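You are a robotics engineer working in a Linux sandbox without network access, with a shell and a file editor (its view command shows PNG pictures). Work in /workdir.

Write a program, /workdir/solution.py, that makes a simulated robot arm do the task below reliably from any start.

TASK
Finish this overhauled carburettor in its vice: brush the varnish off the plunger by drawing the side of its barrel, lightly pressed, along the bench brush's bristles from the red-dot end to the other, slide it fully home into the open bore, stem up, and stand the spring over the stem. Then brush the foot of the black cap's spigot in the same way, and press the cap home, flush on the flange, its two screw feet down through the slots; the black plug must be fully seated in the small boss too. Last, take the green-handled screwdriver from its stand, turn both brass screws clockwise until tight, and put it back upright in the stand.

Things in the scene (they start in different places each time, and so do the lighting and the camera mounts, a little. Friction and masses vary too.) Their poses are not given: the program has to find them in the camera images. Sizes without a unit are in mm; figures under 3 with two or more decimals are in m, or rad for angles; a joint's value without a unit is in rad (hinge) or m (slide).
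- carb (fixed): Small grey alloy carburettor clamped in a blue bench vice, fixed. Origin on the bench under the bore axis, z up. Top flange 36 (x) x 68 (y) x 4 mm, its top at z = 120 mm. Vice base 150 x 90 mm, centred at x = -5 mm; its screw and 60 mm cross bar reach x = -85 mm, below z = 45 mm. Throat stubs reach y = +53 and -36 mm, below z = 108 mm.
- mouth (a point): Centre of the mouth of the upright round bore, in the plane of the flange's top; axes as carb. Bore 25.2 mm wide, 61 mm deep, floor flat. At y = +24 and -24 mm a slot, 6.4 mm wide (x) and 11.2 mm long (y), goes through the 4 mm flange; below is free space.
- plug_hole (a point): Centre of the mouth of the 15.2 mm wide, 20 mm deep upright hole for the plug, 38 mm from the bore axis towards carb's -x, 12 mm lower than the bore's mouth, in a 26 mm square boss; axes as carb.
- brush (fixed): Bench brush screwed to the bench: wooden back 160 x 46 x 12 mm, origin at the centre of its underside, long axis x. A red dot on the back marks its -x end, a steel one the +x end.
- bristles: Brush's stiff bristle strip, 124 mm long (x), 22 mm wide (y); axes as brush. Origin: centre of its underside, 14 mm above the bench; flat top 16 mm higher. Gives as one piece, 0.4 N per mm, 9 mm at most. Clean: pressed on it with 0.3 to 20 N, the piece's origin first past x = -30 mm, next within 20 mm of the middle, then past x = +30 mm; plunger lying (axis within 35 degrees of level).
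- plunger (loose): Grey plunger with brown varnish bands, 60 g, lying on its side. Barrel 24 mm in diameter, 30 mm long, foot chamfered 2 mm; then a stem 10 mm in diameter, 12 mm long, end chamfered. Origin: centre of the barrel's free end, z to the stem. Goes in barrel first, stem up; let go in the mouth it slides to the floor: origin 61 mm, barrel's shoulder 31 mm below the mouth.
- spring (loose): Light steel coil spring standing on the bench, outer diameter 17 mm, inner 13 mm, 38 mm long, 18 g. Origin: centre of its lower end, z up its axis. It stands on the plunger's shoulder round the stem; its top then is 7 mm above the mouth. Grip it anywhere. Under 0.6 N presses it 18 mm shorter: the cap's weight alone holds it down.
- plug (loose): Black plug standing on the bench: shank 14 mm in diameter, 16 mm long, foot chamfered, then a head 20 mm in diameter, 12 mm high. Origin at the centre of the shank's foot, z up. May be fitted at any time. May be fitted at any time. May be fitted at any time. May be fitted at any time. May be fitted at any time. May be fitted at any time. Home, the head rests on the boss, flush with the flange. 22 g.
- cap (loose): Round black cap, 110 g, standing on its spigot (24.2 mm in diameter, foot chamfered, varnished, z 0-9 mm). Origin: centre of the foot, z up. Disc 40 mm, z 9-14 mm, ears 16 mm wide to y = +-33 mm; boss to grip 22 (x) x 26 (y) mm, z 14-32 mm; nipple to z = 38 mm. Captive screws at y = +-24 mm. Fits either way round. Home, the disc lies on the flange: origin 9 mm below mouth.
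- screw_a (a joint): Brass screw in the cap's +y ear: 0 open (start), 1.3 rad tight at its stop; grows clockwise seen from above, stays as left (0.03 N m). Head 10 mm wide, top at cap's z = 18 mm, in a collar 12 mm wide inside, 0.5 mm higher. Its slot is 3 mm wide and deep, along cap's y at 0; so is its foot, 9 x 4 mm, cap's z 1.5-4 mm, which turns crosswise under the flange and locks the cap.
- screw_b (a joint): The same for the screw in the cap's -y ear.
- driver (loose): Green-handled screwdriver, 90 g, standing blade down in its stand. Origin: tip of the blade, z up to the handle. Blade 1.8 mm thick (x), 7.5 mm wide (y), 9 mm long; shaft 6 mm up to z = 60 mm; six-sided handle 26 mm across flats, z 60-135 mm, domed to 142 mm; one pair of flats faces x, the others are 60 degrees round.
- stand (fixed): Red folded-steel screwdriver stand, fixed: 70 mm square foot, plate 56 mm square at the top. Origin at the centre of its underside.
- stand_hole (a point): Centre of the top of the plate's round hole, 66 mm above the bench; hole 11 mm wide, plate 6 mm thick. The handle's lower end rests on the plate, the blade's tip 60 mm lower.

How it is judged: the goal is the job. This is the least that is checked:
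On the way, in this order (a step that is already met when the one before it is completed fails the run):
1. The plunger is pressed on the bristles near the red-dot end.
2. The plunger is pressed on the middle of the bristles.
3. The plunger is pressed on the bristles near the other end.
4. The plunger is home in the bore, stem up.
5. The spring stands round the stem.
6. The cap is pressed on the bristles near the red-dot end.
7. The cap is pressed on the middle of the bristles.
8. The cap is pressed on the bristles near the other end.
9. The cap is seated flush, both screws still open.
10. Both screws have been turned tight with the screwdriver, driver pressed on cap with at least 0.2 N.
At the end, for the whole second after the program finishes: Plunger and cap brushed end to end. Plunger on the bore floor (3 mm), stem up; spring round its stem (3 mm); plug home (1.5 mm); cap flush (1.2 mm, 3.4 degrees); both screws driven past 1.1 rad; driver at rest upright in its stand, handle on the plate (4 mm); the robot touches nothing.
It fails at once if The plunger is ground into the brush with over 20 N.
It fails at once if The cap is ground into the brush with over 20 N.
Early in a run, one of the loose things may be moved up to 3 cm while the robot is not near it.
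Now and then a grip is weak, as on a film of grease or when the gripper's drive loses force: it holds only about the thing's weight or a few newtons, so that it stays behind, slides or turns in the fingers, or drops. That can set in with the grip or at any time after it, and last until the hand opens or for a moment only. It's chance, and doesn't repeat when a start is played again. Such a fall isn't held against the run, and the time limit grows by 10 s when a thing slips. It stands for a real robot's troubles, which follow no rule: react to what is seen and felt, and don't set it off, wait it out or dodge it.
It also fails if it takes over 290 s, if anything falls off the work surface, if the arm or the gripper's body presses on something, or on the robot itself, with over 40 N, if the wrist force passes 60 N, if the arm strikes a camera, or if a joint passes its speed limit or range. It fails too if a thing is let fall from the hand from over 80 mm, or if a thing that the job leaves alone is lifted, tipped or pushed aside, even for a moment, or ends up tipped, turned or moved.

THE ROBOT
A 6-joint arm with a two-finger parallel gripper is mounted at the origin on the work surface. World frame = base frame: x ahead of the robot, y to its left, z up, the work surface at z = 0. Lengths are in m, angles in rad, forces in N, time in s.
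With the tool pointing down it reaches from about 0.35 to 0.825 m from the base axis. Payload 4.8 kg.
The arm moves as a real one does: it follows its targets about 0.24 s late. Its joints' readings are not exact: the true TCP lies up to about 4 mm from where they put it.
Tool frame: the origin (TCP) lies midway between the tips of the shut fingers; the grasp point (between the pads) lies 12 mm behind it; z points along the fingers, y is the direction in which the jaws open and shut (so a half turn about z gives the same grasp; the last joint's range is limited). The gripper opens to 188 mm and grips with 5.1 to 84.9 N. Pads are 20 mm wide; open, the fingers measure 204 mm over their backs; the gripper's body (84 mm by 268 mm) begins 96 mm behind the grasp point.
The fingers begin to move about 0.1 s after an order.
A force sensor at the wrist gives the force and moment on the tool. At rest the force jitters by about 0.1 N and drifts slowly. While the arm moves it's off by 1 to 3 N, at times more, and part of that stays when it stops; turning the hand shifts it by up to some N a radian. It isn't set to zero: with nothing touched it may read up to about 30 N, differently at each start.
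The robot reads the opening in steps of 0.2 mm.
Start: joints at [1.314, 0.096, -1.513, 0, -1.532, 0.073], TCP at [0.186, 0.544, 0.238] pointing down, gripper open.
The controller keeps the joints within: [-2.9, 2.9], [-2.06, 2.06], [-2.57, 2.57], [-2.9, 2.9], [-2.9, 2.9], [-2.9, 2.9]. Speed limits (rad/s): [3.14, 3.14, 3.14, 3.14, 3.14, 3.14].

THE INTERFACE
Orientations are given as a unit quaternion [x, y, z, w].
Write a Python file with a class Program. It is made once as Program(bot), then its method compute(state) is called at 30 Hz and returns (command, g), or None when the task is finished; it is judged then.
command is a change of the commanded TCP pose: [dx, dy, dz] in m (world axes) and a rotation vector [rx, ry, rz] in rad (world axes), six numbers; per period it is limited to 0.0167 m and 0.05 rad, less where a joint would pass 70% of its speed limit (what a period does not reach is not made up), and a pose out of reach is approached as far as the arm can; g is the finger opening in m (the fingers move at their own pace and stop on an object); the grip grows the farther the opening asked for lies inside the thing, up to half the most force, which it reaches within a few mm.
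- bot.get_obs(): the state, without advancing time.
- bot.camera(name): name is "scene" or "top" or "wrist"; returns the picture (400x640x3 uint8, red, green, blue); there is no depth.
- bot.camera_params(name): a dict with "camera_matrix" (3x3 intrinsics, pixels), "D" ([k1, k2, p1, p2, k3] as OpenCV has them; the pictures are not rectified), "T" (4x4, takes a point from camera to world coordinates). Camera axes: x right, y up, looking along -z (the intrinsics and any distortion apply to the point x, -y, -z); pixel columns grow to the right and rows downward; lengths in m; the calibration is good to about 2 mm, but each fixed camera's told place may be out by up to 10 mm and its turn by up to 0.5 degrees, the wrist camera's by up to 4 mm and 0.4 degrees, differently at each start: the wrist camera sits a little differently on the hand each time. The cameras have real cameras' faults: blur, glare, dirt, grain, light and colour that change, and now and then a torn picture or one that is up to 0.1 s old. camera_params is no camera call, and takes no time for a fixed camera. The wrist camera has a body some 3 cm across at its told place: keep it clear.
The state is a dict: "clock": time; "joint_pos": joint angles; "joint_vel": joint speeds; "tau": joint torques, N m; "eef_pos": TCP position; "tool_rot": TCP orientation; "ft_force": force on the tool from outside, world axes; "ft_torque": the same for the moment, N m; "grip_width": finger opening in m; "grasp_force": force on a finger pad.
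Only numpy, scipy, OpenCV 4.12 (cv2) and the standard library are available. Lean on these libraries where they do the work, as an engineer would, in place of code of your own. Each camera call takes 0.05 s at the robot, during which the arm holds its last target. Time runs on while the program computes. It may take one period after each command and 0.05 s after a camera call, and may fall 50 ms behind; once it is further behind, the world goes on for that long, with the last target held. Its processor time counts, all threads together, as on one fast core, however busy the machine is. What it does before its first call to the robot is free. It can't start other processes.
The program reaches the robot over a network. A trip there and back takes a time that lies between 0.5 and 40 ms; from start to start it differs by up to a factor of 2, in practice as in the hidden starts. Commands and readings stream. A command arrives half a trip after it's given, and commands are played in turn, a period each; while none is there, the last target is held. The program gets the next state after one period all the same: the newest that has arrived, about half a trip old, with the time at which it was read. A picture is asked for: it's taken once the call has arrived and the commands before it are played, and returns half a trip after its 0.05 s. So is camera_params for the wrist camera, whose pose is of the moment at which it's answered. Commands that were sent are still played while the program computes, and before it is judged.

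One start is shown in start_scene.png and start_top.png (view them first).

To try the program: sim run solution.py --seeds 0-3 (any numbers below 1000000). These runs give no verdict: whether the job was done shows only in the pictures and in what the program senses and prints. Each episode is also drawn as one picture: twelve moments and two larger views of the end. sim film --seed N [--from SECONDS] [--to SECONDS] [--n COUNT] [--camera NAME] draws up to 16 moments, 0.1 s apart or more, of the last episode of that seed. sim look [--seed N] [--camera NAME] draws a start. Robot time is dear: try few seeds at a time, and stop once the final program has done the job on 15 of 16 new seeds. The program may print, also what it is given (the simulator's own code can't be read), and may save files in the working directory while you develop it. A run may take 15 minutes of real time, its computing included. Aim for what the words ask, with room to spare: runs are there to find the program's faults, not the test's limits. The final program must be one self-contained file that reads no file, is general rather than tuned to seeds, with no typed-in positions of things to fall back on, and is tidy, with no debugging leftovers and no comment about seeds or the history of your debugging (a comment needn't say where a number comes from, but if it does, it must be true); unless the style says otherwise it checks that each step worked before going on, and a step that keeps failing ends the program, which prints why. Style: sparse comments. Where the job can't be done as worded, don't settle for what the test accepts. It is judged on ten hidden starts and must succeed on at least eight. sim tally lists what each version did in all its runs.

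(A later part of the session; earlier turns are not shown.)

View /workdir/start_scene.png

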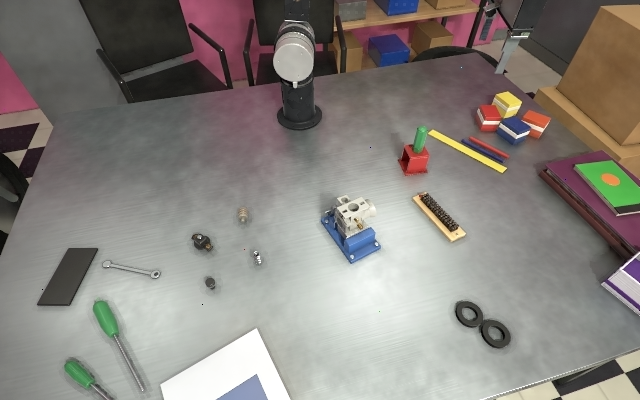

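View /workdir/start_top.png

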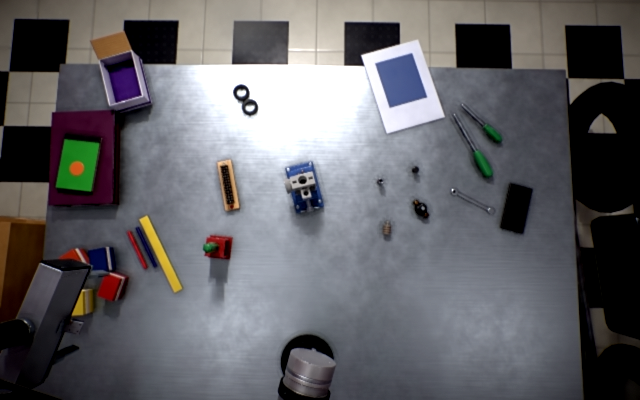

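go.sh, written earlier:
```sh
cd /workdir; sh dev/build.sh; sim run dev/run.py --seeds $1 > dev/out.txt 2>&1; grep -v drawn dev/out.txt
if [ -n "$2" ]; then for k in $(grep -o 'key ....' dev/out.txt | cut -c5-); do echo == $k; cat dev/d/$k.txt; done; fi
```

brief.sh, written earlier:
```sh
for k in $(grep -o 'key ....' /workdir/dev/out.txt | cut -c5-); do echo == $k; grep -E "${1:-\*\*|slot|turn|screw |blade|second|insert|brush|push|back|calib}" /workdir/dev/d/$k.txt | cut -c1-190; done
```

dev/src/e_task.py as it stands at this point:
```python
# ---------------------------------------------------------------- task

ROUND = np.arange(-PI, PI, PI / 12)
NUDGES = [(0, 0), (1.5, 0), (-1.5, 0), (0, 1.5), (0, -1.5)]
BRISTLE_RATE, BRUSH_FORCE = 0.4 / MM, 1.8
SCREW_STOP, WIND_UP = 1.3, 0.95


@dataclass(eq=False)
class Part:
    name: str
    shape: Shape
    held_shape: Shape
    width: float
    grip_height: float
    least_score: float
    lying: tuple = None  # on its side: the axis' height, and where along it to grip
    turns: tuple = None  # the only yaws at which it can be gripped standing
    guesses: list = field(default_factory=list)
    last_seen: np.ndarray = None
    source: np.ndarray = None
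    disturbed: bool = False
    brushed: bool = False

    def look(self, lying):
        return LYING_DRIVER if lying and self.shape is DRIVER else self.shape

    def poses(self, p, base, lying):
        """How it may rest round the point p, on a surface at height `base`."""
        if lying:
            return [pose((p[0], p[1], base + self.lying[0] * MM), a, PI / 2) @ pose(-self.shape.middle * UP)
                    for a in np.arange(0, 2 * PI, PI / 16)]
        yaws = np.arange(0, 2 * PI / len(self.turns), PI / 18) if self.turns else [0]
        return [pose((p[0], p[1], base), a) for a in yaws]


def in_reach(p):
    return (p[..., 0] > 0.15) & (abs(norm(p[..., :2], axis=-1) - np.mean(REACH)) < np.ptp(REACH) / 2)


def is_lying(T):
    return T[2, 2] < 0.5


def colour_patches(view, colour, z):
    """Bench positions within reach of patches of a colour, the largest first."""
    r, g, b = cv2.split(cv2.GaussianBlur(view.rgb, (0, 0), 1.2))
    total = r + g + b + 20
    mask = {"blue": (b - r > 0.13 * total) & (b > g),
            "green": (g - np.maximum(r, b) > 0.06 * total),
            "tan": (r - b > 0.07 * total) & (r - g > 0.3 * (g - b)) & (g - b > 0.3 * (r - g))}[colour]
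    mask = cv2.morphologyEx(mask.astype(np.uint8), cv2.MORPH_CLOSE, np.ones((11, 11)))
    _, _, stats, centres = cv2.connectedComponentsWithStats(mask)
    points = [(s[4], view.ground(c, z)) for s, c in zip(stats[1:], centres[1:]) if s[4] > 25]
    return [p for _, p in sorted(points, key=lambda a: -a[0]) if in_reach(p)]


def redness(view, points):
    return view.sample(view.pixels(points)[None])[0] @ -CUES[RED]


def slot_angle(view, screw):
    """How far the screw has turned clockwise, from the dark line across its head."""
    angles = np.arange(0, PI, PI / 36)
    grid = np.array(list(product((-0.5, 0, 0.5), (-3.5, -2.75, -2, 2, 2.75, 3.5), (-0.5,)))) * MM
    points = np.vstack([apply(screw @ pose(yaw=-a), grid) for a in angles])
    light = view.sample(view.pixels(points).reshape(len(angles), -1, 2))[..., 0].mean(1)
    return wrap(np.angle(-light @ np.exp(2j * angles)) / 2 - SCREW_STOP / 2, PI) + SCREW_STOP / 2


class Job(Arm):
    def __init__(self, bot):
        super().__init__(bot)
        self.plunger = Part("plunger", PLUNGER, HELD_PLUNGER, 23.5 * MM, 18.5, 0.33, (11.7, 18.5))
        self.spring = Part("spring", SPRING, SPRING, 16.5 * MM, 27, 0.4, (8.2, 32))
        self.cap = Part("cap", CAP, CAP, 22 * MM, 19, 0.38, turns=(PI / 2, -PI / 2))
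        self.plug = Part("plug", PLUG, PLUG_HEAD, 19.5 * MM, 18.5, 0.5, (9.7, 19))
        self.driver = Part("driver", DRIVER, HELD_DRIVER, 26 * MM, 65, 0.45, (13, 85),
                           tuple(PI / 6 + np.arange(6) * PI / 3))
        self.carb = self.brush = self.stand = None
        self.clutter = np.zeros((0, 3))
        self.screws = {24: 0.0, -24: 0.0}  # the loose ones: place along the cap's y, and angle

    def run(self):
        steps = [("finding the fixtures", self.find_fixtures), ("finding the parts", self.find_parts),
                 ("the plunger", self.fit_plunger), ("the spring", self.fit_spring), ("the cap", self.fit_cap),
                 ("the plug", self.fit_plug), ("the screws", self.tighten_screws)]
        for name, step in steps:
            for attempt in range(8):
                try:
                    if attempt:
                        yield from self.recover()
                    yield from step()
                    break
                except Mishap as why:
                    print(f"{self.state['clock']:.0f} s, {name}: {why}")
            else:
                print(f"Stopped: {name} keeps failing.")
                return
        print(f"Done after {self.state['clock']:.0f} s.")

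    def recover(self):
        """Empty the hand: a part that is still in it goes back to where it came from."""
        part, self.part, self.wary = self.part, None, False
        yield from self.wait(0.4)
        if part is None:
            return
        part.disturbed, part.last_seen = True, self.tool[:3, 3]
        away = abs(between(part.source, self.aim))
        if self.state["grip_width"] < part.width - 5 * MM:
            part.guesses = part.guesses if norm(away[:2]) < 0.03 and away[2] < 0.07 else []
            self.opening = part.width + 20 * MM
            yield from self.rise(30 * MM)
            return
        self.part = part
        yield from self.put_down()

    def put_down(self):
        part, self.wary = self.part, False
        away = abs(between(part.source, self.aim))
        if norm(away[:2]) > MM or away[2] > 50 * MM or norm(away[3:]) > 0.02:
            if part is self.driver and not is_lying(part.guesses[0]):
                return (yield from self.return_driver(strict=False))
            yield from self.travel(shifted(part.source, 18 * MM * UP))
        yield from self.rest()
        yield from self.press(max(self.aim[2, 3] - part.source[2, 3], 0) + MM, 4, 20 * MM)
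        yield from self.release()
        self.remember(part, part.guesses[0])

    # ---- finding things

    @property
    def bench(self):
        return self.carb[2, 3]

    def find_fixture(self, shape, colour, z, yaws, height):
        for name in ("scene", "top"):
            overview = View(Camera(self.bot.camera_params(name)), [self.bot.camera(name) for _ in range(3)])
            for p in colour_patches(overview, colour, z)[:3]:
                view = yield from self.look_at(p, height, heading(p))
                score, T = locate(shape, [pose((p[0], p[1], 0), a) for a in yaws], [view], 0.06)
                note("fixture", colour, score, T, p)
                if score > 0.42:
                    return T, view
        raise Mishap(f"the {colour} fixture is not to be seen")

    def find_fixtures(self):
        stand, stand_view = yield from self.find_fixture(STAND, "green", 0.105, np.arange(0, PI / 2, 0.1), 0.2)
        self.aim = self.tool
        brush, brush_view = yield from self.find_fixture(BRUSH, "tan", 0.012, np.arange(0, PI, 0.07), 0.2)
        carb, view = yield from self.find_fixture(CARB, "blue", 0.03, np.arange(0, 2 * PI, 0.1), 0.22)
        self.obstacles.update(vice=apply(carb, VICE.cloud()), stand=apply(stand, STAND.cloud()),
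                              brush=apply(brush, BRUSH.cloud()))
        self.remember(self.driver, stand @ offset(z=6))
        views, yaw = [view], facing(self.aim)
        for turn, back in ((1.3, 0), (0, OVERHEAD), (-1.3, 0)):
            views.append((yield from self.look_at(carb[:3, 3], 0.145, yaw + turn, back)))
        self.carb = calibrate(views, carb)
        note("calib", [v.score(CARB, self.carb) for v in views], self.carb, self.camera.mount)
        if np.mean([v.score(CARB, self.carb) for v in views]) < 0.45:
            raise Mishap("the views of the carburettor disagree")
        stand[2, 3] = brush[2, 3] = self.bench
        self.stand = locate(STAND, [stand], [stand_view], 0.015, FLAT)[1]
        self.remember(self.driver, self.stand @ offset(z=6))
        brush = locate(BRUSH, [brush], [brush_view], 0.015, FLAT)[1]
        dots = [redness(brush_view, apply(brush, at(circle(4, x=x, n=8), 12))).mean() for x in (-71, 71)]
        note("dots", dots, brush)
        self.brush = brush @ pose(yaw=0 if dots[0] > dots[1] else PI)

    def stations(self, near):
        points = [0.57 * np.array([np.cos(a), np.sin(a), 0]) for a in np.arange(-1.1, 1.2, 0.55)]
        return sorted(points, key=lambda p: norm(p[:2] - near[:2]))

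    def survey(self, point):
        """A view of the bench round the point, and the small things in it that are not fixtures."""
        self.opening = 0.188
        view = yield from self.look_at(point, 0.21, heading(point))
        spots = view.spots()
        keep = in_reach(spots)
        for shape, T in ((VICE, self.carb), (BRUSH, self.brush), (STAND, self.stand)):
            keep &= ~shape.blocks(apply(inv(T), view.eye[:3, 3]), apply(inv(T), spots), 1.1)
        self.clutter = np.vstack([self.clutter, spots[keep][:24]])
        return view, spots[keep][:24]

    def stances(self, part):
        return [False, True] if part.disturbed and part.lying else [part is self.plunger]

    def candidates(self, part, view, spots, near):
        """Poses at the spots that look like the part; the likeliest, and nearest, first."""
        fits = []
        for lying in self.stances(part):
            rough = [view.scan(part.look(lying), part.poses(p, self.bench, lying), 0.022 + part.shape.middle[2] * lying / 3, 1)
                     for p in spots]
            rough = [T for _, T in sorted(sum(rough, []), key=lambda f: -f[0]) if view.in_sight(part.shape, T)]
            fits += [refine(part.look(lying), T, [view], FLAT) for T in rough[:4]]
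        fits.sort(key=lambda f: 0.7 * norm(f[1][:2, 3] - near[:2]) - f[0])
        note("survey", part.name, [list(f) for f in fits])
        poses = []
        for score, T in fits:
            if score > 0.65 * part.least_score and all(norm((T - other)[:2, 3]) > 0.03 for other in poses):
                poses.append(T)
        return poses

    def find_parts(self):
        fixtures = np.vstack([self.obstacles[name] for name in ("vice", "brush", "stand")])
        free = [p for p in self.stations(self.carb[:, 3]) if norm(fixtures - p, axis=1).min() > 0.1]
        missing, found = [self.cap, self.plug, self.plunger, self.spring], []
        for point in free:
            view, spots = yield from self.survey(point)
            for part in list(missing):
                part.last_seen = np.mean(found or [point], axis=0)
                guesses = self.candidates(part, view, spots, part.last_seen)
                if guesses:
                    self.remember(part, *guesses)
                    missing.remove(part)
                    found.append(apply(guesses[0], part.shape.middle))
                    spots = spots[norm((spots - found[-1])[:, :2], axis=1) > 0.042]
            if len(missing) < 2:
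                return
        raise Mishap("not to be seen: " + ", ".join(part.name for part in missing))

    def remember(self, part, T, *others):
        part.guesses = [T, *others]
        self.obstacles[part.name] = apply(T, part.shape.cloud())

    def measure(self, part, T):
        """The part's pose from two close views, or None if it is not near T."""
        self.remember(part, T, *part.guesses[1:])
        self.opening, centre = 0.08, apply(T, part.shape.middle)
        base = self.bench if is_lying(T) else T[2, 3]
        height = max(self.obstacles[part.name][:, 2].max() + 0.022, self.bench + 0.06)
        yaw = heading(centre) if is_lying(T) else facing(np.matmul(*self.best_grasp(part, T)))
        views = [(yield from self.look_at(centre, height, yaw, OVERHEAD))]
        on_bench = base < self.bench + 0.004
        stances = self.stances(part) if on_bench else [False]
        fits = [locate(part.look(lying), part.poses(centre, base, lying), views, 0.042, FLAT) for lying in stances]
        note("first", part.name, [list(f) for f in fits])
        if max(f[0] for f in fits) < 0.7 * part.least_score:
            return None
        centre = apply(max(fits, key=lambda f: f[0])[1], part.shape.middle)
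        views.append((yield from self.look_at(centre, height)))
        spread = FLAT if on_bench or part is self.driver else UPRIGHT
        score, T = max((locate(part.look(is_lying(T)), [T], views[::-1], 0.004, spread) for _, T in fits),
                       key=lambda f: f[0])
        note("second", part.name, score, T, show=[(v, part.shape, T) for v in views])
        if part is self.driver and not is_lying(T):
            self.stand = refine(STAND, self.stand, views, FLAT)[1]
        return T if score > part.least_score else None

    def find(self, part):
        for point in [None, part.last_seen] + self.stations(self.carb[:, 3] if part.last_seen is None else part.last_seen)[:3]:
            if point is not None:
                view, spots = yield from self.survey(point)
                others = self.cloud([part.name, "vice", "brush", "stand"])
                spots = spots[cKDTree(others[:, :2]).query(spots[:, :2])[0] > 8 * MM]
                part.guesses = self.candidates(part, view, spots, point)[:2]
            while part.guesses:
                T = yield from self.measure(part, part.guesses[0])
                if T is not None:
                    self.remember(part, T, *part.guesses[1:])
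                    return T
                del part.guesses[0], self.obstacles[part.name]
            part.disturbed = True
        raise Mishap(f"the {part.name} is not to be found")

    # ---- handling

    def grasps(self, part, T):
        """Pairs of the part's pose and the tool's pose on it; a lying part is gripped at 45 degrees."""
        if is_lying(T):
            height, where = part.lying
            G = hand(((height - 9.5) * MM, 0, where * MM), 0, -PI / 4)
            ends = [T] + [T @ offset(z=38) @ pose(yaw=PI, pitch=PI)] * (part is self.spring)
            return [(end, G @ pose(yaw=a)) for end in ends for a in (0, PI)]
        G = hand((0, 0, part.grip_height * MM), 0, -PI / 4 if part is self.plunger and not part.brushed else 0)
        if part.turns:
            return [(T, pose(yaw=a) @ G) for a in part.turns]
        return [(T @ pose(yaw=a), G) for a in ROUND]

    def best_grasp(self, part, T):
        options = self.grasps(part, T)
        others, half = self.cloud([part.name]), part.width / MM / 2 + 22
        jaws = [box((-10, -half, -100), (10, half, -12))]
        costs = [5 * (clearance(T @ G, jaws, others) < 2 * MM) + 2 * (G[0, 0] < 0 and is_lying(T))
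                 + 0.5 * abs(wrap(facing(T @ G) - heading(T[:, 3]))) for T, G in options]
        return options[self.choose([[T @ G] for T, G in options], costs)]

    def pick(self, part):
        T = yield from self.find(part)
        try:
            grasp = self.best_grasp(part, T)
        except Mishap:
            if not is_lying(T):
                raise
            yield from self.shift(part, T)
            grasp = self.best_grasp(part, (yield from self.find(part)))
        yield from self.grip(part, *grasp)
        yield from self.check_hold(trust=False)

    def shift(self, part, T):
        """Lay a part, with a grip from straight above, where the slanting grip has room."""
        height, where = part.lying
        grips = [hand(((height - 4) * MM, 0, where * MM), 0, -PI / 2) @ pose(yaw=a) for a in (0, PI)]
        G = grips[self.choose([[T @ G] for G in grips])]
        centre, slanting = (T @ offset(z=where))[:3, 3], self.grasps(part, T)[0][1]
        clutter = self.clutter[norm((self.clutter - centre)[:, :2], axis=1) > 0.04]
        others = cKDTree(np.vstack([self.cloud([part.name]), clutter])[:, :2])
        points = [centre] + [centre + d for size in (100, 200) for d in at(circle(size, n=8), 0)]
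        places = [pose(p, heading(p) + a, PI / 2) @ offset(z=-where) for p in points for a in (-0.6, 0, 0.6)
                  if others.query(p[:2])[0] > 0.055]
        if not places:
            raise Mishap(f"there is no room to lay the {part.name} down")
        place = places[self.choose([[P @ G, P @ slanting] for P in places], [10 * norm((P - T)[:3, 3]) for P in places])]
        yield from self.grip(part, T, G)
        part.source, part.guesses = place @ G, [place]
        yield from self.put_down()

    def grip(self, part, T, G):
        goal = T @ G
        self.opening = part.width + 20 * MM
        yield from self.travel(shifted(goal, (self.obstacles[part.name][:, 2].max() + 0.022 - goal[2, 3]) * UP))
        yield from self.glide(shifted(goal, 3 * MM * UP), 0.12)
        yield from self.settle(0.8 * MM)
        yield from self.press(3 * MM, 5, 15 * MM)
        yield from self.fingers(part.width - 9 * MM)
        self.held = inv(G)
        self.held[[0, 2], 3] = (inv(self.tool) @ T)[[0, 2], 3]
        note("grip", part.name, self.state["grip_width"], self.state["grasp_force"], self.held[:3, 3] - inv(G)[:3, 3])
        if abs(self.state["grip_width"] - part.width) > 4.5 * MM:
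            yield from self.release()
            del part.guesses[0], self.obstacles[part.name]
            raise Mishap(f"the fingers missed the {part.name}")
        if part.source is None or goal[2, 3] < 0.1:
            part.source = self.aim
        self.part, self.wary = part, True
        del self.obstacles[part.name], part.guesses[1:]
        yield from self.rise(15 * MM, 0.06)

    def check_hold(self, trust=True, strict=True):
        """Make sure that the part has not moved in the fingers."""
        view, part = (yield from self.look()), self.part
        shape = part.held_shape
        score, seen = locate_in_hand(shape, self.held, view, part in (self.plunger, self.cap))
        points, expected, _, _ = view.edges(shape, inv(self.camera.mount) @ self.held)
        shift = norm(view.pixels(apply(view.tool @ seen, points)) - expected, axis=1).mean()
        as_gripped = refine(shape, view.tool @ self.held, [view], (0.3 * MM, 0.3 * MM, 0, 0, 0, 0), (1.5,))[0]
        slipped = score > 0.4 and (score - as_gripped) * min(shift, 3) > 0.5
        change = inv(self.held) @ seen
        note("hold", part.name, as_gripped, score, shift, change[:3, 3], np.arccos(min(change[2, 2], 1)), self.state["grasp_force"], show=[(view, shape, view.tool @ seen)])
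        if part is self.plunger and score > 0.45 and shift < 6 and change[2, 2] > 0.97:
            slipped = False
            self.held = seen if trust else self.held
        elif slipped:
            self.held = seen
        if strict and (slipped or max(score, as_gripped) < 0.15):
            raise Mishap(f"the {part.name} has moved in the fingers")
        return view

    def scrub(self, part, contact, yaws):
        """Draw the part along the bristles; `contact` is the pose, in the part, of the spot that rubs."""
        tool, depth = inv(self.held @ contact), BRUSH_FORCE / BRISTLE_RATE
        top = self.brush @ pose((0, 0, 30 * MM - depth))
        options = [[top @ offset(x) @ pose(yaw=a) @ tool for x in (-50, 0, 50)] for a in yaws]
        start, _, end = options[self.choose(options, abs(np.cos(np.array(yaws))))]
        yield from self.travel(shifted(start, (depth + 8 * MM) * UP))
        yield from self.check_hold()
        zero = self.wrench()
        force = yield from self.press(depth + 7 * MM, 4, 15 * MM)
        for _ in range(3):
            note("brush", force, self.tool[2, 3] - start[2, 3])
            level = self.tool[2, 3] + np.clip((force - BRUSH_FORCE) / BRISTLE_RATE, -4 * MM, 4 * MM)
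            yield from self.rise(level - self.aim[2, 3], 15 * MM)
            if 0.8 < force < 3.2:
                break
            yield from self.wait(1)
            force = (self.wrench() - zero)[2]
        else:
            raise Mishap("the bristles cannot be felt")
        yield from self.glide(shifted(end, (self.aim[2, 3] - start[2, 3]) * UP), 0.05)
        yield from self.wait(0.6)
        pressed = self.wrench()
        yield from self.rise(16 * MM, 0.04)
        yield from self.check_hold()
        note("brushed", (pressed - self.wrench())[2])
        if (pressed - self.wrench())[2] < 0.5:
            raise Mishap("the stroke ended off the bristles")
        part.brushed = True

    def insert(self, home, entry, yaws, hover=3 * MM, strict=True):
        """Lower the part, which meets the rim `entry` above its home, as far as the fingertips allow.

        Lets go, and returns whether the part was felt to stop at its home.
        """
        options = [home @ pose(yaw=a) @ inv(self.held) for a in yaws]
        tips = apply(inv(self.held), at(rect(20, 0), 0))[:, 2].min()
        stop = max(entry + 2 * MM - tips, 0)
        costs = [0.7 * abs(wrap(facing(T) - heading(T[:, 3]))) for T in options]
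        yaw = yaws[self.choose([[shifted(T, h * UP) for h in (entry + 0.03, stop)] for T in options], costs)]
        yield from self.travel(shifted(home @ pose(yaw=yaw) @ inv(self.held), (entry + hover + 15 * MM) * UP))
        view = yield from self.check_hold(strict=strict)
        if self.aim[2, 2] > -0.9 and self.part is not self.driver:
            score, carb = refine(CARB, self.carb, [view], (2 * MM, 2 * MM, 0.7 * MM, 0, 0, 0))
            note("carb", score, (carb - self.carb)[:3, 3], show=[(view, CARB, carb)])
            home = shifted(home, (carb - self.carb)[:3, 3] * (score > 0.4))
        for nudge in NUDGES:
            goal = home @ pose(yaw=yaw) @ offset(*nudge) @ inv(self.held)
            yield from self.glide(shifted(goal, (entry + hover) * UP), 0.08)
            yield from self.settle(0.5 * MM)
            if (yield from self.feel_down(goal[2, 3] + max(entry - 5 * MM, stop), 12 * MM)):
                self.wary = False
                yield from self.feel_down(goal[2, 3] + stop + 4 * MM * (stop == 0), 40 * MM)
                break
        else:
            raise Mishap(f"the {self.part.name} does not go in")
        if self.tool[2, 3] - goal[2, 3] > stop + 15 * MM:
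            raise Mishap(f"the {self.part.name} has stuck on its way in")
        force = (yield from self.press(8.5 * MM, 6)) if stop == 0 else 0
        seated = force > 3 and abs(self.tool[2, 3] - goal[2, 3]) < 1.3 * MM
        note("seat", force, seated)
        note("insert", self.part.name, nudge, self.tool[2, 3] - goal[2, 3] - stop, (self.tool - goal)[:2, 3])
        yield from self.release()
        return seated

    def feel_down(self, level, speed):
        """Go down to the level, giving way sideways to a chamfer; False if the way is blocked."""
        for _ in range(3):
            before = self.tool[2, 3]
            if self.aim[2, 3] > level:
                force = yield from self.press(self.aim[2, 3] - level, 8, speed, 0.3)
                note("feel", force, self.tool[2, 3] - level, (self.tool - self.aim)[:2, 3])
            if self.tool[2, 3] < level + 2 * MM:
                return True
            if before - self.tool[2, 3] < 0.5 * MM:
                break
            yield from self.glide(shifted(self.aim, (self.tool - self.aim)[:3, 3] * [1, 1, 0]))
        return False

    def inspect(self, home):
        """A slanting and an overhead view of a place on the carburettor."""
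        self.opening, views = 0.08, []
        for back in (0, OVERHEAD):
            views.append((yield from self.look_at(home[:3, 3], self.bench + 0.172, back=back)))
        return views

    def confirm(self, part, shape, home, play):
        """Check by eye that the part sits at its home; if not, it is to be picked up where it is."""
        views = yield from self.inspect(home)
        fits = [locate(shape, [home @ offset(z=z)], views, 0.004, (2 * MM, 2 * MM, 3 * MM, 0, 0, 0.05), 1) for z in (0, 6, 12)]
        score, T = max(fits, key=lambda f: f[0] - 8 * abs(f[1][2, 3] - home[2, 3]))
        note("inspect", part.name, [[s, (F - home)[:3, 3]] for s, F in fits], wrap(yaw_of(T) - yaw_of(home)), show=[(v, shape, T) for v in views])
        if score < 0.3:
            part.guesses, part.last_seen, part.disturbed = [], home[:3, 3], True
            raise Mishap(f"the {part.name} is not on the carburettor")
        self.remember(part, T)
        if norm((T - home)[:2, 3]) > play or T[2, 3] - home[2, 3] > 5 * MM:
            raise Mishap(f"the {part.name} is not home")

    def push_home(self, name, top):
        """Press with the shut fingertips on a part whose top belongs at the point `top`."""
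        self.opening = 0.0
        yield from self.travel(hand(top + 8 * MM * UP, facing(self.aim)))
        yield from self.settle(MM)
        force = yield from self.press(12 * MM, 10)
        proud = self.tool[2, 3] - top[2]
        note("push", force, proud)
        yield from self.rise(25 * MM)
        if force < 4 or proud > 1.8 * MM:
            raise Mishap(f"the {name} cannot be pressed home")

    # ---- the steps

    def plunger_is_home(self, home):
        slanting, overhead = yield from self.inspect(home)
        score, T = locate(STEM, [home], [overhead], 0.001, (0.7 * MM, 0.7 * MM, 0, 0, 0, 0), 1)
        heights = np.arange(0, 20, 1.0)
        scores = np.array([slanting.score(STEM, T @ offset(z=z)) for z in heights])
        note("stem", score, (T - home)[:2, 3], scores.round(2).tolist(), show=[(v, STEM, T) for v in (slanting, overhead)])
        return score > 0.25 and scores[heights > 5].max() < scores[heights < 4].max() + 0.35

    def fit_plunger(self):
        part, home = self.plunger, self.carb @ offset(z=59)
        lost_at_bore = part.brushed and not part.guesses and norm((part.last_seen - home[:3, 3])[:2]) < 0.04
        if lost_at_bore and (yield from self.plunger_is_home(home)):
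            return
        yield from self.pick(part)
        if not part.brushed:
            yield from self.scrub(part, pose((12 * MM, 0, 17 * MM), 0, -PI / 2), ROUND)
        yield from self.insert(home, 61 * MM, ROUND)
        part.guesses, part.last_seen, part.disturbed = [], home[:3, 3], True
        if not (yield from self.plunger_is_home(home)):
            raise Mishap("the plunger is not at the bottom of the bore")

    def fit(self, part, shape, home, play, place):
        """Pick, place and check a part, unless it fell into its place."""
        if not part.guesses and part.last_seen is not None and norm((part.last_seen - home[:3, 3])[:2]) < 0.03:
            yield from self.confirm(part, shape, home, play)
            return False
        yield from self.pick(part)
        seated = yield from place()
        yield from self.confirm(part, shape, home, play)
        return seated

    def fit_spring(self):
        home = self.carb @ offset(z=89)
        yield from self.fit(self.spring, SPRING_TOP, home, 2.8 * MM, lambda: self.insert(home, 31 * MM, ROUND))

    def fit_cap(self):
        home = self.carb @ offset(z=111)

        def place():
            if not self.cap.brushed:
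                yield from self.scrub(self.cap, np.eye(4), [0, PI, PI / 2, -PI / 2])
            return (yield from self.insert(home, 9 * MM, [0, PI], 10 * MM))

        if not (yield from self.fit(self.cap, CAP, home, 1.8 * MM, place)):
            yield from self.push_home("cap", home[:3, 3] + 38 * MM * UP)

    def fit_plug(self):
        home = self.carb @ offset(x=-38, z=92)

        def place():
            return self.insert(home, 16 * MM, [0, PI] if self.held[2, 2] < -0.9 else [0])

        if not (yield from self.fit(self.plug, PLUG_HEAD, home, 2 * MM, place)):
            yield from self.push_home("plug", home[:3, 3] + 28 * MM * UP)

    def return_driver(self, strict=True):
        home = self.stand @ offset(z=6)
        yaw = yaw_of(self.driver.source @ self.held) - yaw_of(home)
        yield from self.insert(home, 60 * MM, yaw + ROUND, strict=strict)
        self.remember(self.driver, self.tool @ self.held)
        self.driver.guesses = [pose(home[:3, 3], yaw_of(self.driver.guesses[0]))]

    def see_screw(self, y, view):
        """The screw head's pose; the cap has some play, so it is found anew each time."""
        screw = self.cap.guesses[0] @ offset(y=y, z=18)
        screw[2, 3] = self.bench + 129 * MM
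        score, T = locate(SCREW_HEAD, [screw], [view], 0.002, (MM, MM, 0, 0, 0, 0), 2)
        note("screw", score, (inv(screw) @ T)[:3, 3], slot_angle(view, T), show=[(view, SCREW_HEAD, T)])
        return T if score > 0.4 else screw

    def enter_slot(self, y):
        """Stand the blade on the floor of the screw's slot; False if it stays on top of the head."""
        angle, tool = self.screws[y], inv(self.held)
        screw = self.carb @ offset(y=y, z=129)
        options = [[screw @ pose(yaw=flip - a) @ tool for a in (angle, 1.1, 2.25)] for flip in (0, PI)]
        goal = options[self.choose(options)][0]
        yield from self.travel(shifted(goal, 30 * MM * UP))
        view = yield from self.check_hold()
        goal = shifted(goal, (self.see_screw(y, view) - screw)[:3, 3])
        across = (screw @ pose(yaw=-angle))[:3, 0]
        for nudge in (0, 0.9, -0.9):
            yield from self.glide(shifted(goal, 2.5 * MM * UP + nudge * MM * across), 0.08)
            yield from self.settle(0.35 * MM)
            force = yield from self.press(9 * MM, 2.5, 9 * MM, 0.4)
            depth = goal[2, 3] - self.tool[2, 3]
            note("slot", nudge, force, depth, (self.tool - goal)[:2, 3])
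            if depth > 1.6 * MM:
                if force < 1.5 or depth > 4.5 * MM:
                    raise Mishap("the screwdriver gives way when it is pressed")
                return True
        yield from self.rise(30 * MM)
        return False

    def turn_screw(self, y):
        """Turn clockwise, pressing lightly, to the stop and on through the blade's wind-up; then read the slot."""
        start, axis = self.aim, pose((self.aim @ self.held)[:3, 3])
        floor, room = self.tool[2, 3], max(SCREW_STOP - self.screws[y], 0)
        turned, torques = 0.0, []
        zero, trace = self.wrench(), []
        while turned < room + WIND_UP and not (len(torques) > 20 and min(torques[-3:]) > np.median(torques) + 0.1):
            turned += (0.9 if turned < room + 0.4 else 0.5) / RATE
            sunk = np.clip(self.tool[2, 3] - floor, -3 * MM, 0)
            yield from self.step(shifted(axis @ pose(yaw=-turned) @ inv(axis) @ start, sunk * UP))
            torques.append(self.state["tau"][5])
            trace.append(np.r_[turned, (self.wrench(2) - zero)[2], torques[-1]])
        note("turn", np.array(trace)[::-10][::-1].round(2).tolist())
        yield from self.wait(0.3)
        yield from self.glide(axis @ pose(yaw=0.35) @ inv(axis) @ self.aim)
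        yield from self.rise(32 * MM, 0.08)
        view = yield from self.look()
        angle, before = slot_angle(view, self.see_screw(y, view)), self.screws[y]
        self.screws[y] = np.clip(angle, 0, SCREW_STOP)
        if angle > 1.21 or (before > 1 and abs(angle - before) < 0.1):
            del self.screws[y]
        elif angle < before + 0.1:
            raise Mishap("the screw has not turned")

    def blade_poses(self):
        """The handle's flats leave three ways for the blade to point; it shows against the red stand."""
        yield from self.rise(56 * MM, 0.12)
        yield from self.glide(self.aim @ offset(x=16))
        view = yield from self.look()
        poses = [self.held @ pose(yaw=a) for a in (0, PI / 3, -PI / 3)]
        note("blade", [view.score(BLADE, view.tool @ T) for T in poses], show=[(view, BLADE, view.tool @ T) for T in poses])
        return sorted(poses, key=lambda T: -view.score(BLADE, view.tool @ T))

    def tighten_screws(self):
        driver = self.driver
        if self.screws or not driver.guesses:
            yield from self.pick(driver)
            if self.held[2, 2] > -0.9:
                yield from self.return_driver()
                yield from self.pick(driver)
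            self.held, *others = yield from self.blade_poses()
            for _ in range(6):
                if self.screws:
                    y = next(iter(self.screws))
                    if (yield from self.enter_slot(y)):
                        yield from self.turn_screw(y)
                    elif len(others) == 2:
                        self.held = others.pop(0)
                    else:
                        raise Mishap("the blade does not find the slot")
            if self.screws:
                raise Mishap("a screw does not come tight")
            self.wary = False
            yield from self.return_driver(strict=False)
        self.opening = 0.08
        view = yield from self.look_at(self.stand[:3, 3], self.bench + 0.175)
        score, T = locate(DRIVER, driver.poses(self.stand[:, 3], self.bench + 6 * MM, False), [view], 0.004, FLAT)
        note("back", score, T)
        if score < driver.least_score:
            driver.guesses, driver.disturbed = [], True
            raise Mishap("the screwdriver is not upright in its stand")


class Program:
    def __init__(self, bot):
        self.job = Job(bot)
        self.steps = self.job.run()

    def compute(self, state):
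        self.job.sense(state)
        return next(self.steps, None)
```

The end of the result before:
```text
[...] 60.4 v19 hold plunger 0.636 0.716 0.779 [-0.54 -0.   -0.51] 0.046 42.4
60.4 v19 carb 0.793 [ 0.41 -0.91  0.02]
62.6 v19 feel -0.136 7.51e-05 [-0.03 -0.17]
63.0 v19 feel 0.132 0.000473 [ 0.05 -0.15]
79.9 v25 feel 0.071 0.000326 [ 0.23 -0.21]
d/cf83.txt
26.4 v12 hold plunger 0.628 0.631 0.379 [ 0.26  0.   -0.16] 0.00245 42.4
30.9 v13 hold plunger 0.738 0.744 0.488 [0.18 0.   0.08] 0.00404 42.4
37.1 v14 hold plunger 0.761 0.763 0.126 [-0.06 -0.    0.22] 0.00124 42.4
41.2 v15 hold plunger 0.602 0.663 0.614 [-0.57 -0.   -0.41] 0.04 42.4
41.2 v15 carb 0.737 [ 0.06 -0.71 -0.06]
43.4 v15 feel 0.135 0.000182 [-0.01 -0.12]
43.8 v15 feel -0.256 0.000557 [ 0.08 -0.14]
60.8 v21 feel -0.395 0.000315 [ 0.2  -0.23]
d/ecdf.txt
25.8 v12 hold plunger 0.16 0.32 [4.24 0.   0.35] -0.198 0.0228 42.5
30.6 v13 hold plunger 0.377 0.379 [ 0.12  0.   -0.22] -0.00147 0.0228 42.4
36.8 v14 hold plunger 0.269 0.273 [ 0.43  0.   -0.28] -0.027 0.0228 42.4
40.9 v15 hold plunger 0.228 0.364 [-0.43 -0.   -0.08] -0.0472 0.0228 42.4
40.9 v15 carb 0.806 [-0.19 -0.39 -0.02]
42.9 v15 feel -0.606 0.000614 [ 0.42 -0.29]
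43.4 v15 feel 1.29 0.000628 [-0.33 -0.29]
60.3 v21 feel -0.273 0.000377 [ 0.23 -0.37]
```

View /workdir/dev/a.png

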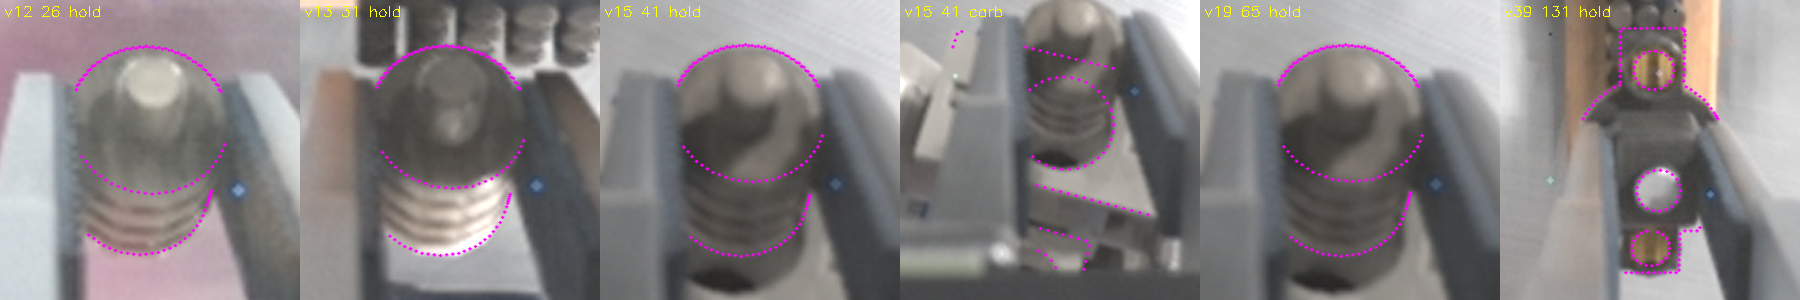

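```bash
cd /workdir/dev && cat sub.py && cat > e.py <<'E'
from sub import *
f='src/e_task.py'
s=open(f).read()
def rep(a,b,new):
    global s
    i=s.index(a); j=s.index(b,i); s=s[:i]+new+s[j:]
rep('    def feel_down(','    def inspect(','''    def feel_down(self, level, speed):
        """Go down to the level, giving way to the sideways push of a chamfer; False if the way is blocked."""
        for _ in range(4):
            zero = self.wrench()
            yield from self.press(max(self.aim[2, 3] - level, 0), 8, speed, 0.3)
            push = (self.wrench() - zero)[:3]
            note("feel", push.round(1).tolist(), self.tool[2, 3] - level, (self.tool - self.aim)[:2, 3])
            if self.tool[2, 3] < level + 2 * MM:
                return True
            if push[2] > 3:
                relief = self.tool[2, 3] - self.aim[2, 3] + 0.5 * MM
                yield from self.glide(shifted(self.aim, np.r_[0.8 * MM * push[:2] / norm(push[:2]), relief]))
                yield from self.rest()
                if norm(push[:2]) < 0.25 * push[2]:
                    break
        return False

''')
rep('    def confirm(','    # ---- the steps','''    def confirm(self, part, shape, home, top, seated=False):
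        """Whether the part is home, by eye; one with a solid `top` (its height) must be felt to be so."""
        views = yield from self.inspect(home)
        spread = (2 * MM, 2 * MM, 3 * MM, 0, 0, 0.05)
        fits = [locate(shape, [home @ offset(z=z)], views, 0.004, spread, 1) for z in (0, 6, 12)]
        score, T = max(fits, key=lambda f: f[0] - 8 * abs(f[1][2, 3] - home[2, 3]))
        note("inspect", part.name, [[s, (F - home)[:3, 3]] for s, F in fits], wrap(yaw_of(T) - yaw_of(home)), show=[(v, shape, T) for v in views])
        seen = score > 0.3
        looks_home = seen and norm((T - home)[:2, 3]) < 3.2 * MM and T[2, 3] - home[2, 3] < 5 * MM
        is_home = looks_home
        if top and not (looks_home and seated):
            is_home = yield from self.push_home(home[:3, 3] + top * UP)
        if is_home or seen:
            self.remember(part, home if is_home and not looks_home else T)
        else:
            part.guesses, part.last_seen, part.disturbed = [], home[:3, 3], True
        return is_home

    def push_home(self, top):
        """Press with the shut fingertips; True if they stop at the point `top`."""
        self.opening = 0.0
        yield from self.travel(hand(top + 20 * MM * UP, facing(self.aim)))
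        yield from self.settle(MM)
        force = yield from self.press(24 * MM, 8)
        proud = self.tool[2, 3] - top[2]
        note("push", force, proud)
        yield from self.rise(25 * MM)
        return force > 4 and proud < 1.8 * MM

''')
rep('    def fit_plunger(','    def return_driver(','''    def fit_plunger(self):
        part, home = self.plunger, self.carb @ offset(z=59)
        if part.brushed and part.lost_near(home) and (yield from self.plunger_is_home(home)):
            return
        yield from self.pick(part)
        if not part.brushed:
            yield from self.scrub(part, pose((12 * MM, 0, 17 * MM), 0, -PI / 2), ROUND)
        yield from self.insert(home, 61 * MM, ROUND)
        part.guesses, part.last_seen, part.disturbed = [], home[:3, 3], True
        if not (yield from self.plunger_is_home(home)):
            raise Mishap("the plunger is not at the bottom of the bore")

    def fit(self, part, shape, home, place, top=None):
        """Pick, place and check a part, unless it fell into its place."""
        if part.lost_near(home) and (yield from self.confirm(part, shape, home, top)):
            return
        yield from self.pick(part)
        seated = yield from place()
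        if not (yield from self.confirm(part, shape, home, top, seated)):
            raise Mishap(f"the {part.name} is not home")

    def fit_spring(self):
        home = self.carb @ offset(z=89)
        yield from self.fit(self.spring, SPRING_TOP, home, lambda: self.insert(home, 31 * MM, ROUND))

    def fit_cap(self):
        home = self.carb @ offset(z=111)

        def place():
            if not self.cap.brushed:
                yield from self.scrub(self.cap, np.eye(4), [0, PI, PI / 2, -PI / 2])
            return (yield from self.insert(home, 9 * MM, [0, PI], 10 * MM))

        yield from self.fit(self.cap, CAP, home, place, 38 * MM)

    def fit_plug(self):
        home = self.carb @ offset(x=-38, z=92)

        def place():
            return self.insert(home, 16 * MM, [0, PI] if self.held[2, 2] < -0.9 else [0])

        yield from self.fit(self.plug, PLUG_HEAD, home, place, 28 * MM)

''')
open(f,'w').write(s)
sub(f,('''    def poses(self, p, base, lying):''','''    def lost_near(self, T):
        return not self.guesses and self.last_seen is not None and norm(self.last_seen[:2] - T[:2, 3]) < 0.04

    def poses(self, p, base, lying):'''),
('''        fits = [locate(part.look(lying), part.poses(centre, base, lying), views, 0.042, FLAT) for lying in stances]''',
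'''        radius = 0.042 if base < self.bench + 0.01 else 0.006
        fits = [locate(part.look(lying), part.poses(centre, base, lying), views, radius, FLAT) for lying in stances]'''),
('''            self.held = seen if trust else self.held
''','''            if trust:
                self.held = moved(self.held, between(self.held, seen) * (0.5 if shift < 1.5 else 1))
'''))
E
python3 e.py; echo '{}' > faults.txt; sh go.sh 9,10,12,13; sh brief.sh 'feel|inspect|push|\*\*'
```

```text
def sub(f,*pairs):
    s=open(f).read()
    for a,b in pairs:
        assert s.count(a)>=1,(f,a); s=s.replace(a,b)
    open(f,'w').write(s)
def cut(f,a,b,new):
    s=open(f).read(); i=s.index(a); j=s.index(b,i); open(f,'w').write(s[:i]+new+s[j:])
seed 9: ran (163.49 s, 5.96 s of it while the program computed)
  peaks (forces smoothed over 0.04 s; joint_speed as a share of its limit): {'wrist_N': 10.64, 'joint_speed': 0.52}
  printed:
    key c00a
    Done after 162 s.
seed 10: ran (290.6 s, 7.03 s of it while the program computed)
  peaks (forces smoothed over 0.04 s; joint_speed as a share of its limit): {'wrist_N': 11.14, 'joint_speed': 0.53}
  printed:
    key 72b9
    140 s, the screws: the driver has moved in the fingers
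    163 s, the screws: the driver has moved in the fingers
    208 s, the screws: the driver has moved in the fingers
    231 s, the screws: the driver has moved in the fingers
    255 s, the screws: the driver has moved in the fingers
    278 s, the screws: the driver has moved in the fingers
    TIMEOUT
seed 12: ran (227.76 s, 6.4 s of it while the program computed)
  peaks (forces smoothed over 0.04 s; joint_speed as a share of its limit): {'wrist_N': 11.94, 'joint_speed': 0.52}
  printed:
    key 3e87
    123 s, the screws: the driver has moved in the fingers
    162 s, the screws: the blade does not find the slot
    Done after 226 s.
seed 13: ran (215.22 s, 6.47 s of it while the program computed)
  peaks (forces smoothed over 0.04 s; joint_speed as a share of its limit): {'wrist_N': 11.65, 'joint_speed': 0.47}
  printed:
    key cda4
    103 s, the plug: the grip on the plug has slackened
    132 s, the screws: the grip on the driver has slackened
    151 s, the screws: the screwdriver gives way when it is pressed
    Done after 214 s.
4 run
== c00a
43.7 v15 feel [-0.4 0.4 -0.1] 0.000264 [0.17 0.42]
44.1 v15 feel [0.1 0 -0.1] 0.000734 [0.2  0.46]
61.1 v21 feel [-0.2 -0.1 0.3] 0.00034 [ 0.24 -0.19]
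61.9 v21 feel [0.5 -0.3 -0.3] 0.00122 [ 0.2  -0.19]
65.2 v23 inspect spring [[0.855 [ 0.19 -0.36 -1.67]] [0.85 [ 0.23 -0.33 -1.25]] [0.436 [0.09 0.18 8.79]]] 0.00228
90.7 v29 feel [0.2 0.1 0.2] 0.000369 [ 0.24 -0.17]
91.0 v29 feel [-0.3 0.1 0] 3.37e-06 [ 0.25 -0.17]
95.7 v31 inspect cap [[0.77 [ 0.26 -0.11 -0.71]] [0.77 [ 0.27 -0.12 -0.6 ]] [0.766 [ 0.28 -0.12 -0.34]]] -0.00121
110.2 v35 feel [0.2 -0.1 0.2] 0.000325 [ 0.03 -0.22]
110.7 v35 feel [-0.2 -0.1 -0.3] 0.000844 [ 0.03 -0.23]
115.5 v37 inspect plug [[0.513 [-0.34 -0.05  0.42]] [0.512 [-0.09  0.24  3.09]] [0.487 [0.23 0.65 8.94]]] 0.00867
156.7 v46 feel [0.4 0.1 -0.1] 0.000358 [-0.03  0.09]
158.3 v46 feel [-0.3 0.2 -0] 0.0013 [-0.03  0.09]
** Done after 162 s.
== 72b9
54.7 v17 feel [-0.4 -0.3 0.1] 0.00026 [ 0.13 -0.03]
55.2 v17 feel [-0 -0.2 0] 0.000538 [0.12 0.08]
72.1 v23 feel [-0 0 -0.2] 0.000286 [ 0.21 -0.17]
72.9 v23 feel [-0.1 0.1 0.1] 0.00118 [ 0.18 -0.15]
76.2 v25 inspect spring [[0.863 [ 0.23 -0.12 -2.69]] [0.859 [ 0.27 -0.12 -2.29]] [0.828 [ 0.31 -0.11 -1.18]]] 0.00133
101.8 v31 feel [0.3 -0 -0.1] 0.000334 [ 0.26 -0.08]
102.2 v31 feel [-0.2 -0 0.1] -3.1e-05 [ 0.26 -0.09]
106.8 v33 inspect cap [[0.759 [ 0.5  -0.27 -1.51]] [0.758 [ 0.49 -0.25 -1.33]] [0.755 [ 0.48 -0.23 -1.11]]] 0.000496
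120.3 v37 feel [-0.2 0.2 0] 0.000292 [ 0.05 -0.16]
120.8 v37 feel [0.1 0.1 -0.1] 0.000774 [ 0.09 -0.13]
125.5 v39 inspect plug [[0.589 [-1.88  0.35 -4.94]] [0.46 [-2.3   0.58  6.83]] [0.438 [-2.24  0.55  9.92]]] 0.00835
** 140 s, the screws: the driver has moved in the fingers
145.4 v45 feel [-0 -0.1 -0] 0.000292 [ 0.2 -0.2]
147.0 v45 feel [-0.2 -0.1 0.3] 0.00122 [ 0.21 -0.2 ]
** 163 s, the screws: the driver has moved in the fingers
168.7 v51 feel [-0.1 0 0.2] 0.000295 [ 0.21 -0.17]
170.3 v51 feel [-0.2 0 -0.3] 0.00122 [ 0.2 -0.2]
** 208 s, the screws: the driver has moved in the fingers
213.8 v61 feel [0.3 -0.3 0.1] 0.000323 [0.08 0.1 ]
215.4 v61 feel [0.1 0.1 -0] 0.00127 [0.1  0.11]
** 231 s, the screws: the driver has moved in the fingers
237.3 v67 feel [-0.4 0.1 0.1] 0.000342 [0.09 0.13]
238.9 v67 feel [0.4 -0.1 -0] 0.00125 [0.07 0.11]
** 255 s, the screws: the driver has moved in the fingers
260.8 v73 feel [0.2 0 0.1] 0.000325 [0.08 0.11]
262.4 v73 feel [-0.1 0.2 -0.4] 0.00128 [0.09 0.11]
** 278 s, the screws: the driver has moved in the fingers
284.3 v79 feel [-0 0.2 -0.2] 0.000327 [0.07 0.12]
285.9 v79 feel [-0.4 -0.6 -0.1] 0.00125 [0.07 0.09]
** TIMEOUT
== 3e87
42.7 v15 feel [-1.4 0.3 0.5] 0.000251 [-0.2   0.39]
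43.1 v15 feel [0.3 -0.3 -0.3] 0.000638 [-0.26  0.3 ]
60.6 v21 feel [-0 0 -0.2] 0.000295 [ 0.2  -0.12]
61.4 v21 feel [-0.1 0.3 -0.2] 0.0012 [ 0.17 -0.12]
64.7 v23 inspect spring [[0.898 [ 0.69  0.52 -3.08]] [0.895 [ 0.71  0.54 -2.74]] [0.545 [0.67 0.7  3.55]]] -0.00139
90.5 v29 feel [0.3 0.2 0.2] 0.000299 [0.21 0.1 ]
90.9 v29 feel [0 -0.2 0.1] -4.04e-05 [0.23 0.1 ]
95.6 v31 inspect cap [[0.752 [ 0.68  0.03 -0.88]] [0.751 [ 0.67  0.05 -0.67]] [0.748 [ 0.66  0.07 -0.47]]] 0.00155
108.9 v35 feel [-0.2 0.3 -0] 0.000282 [ 0.06 -0.12]
109.4 v35 feel [0 0.6 -0] 0.0008 [ 0.11 -0.08]
114.1 v37 inspect plug [[0.486 [-0.3   0.6   1.98]] [0.5 [0.23 0.84 5.67]] [0.547 [ 0.39  1.03 15.23]]] 0.0078
** 123 s, the screws: the driver has moved in the fingers
** 162 s, the screws: the blade does not find the slot
167.4 v47 feel [-0.4 -0 -0] 0.000817 [ 0.17 -0.13]
169.0 v47 feel [-0 -0.3 -0.1] 0.00174 [ 0.17 -0.15]
220.8 v58 feel [-0.3 0.6 -0] 0.00082 [ 0.15 -0.11]
222.4 v58 feel [0.3 -0.5 -0.1] 0.00174 [ 0.15 -0.14]
** Done after 226 s.
== cda4
42.9 v15 feel [-0.6 0.3 0.1] 0.000237 [ 0.12 -0.09]
43.3 v15 feel [-0.2 -0 -0.1] 0.000578 [ 0.15 -0.12]
60.6 v21 feel [-0.1 -0.1 0] 0.000322 [ 0.23 -0.23]
61.4 v21 feel [-0 -0 0.2] 0.00121 [ 0.21 -0.22]
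64.8 v23 inspect spring [[0.876 [ 0.09 -0.81 -2.02]] [0.874 [ 0.14 -0.78 -1.57]] [0.643 [ 0.17 -0.5   2.72]]] -0.000409
90.3 v29 feel [-0.1 -0.1 0.6] 0.000361 [ 0.26 -0.25]
90.6 v29 feel [-0.1 0.1 -0.1] -1.56e-05 [ 0.26 -0.25]
95.2 v31 inspect cap [[0.742 [ 0.29 -0.25 -0.61]] [0.741 [ 0.3  -0.27 -0.43]] [0.74 [ 0.31 -0.29 -0.25]]] 0.00143
** 103 s, the plug: the grip on the plug has slackened
118.4 v37 feel [-0.3 -0.2 -0] 0.000298 [ 0.04 -0.09]
118.9 v37 feel [-0.6 0.5 0.3] 0.00079 [ 0.07 -0.05]
123.6 v39 inspect plug [[0.498 [-1.52  0.53 -2.92]] [0.356 [-2.26  1.08  7.8 ]] [0.353 [-2.14  1.29 10.13]]] 0.00205
** 132 s, the screws: the grip on the driver has slackened
** 151 s, the screws: the screwdriver gives way when it is pressed
156.8 v48 feel [0.3 0.1 0.4] 0.000299 [ 0.24 -0.19]
158.4 v48 feel [-0.6 0.2 -0.2] 0.00125 [ 0.24 -0.2 ]
208.3 v57 feel [0.2 0.2 0.4] 0.000599 [-0.18  0.28]
209.9 v57 feel [0 -0.3 0.2] 0.00149 [-0.34  0.4 ]
** Done after 214 s.
```

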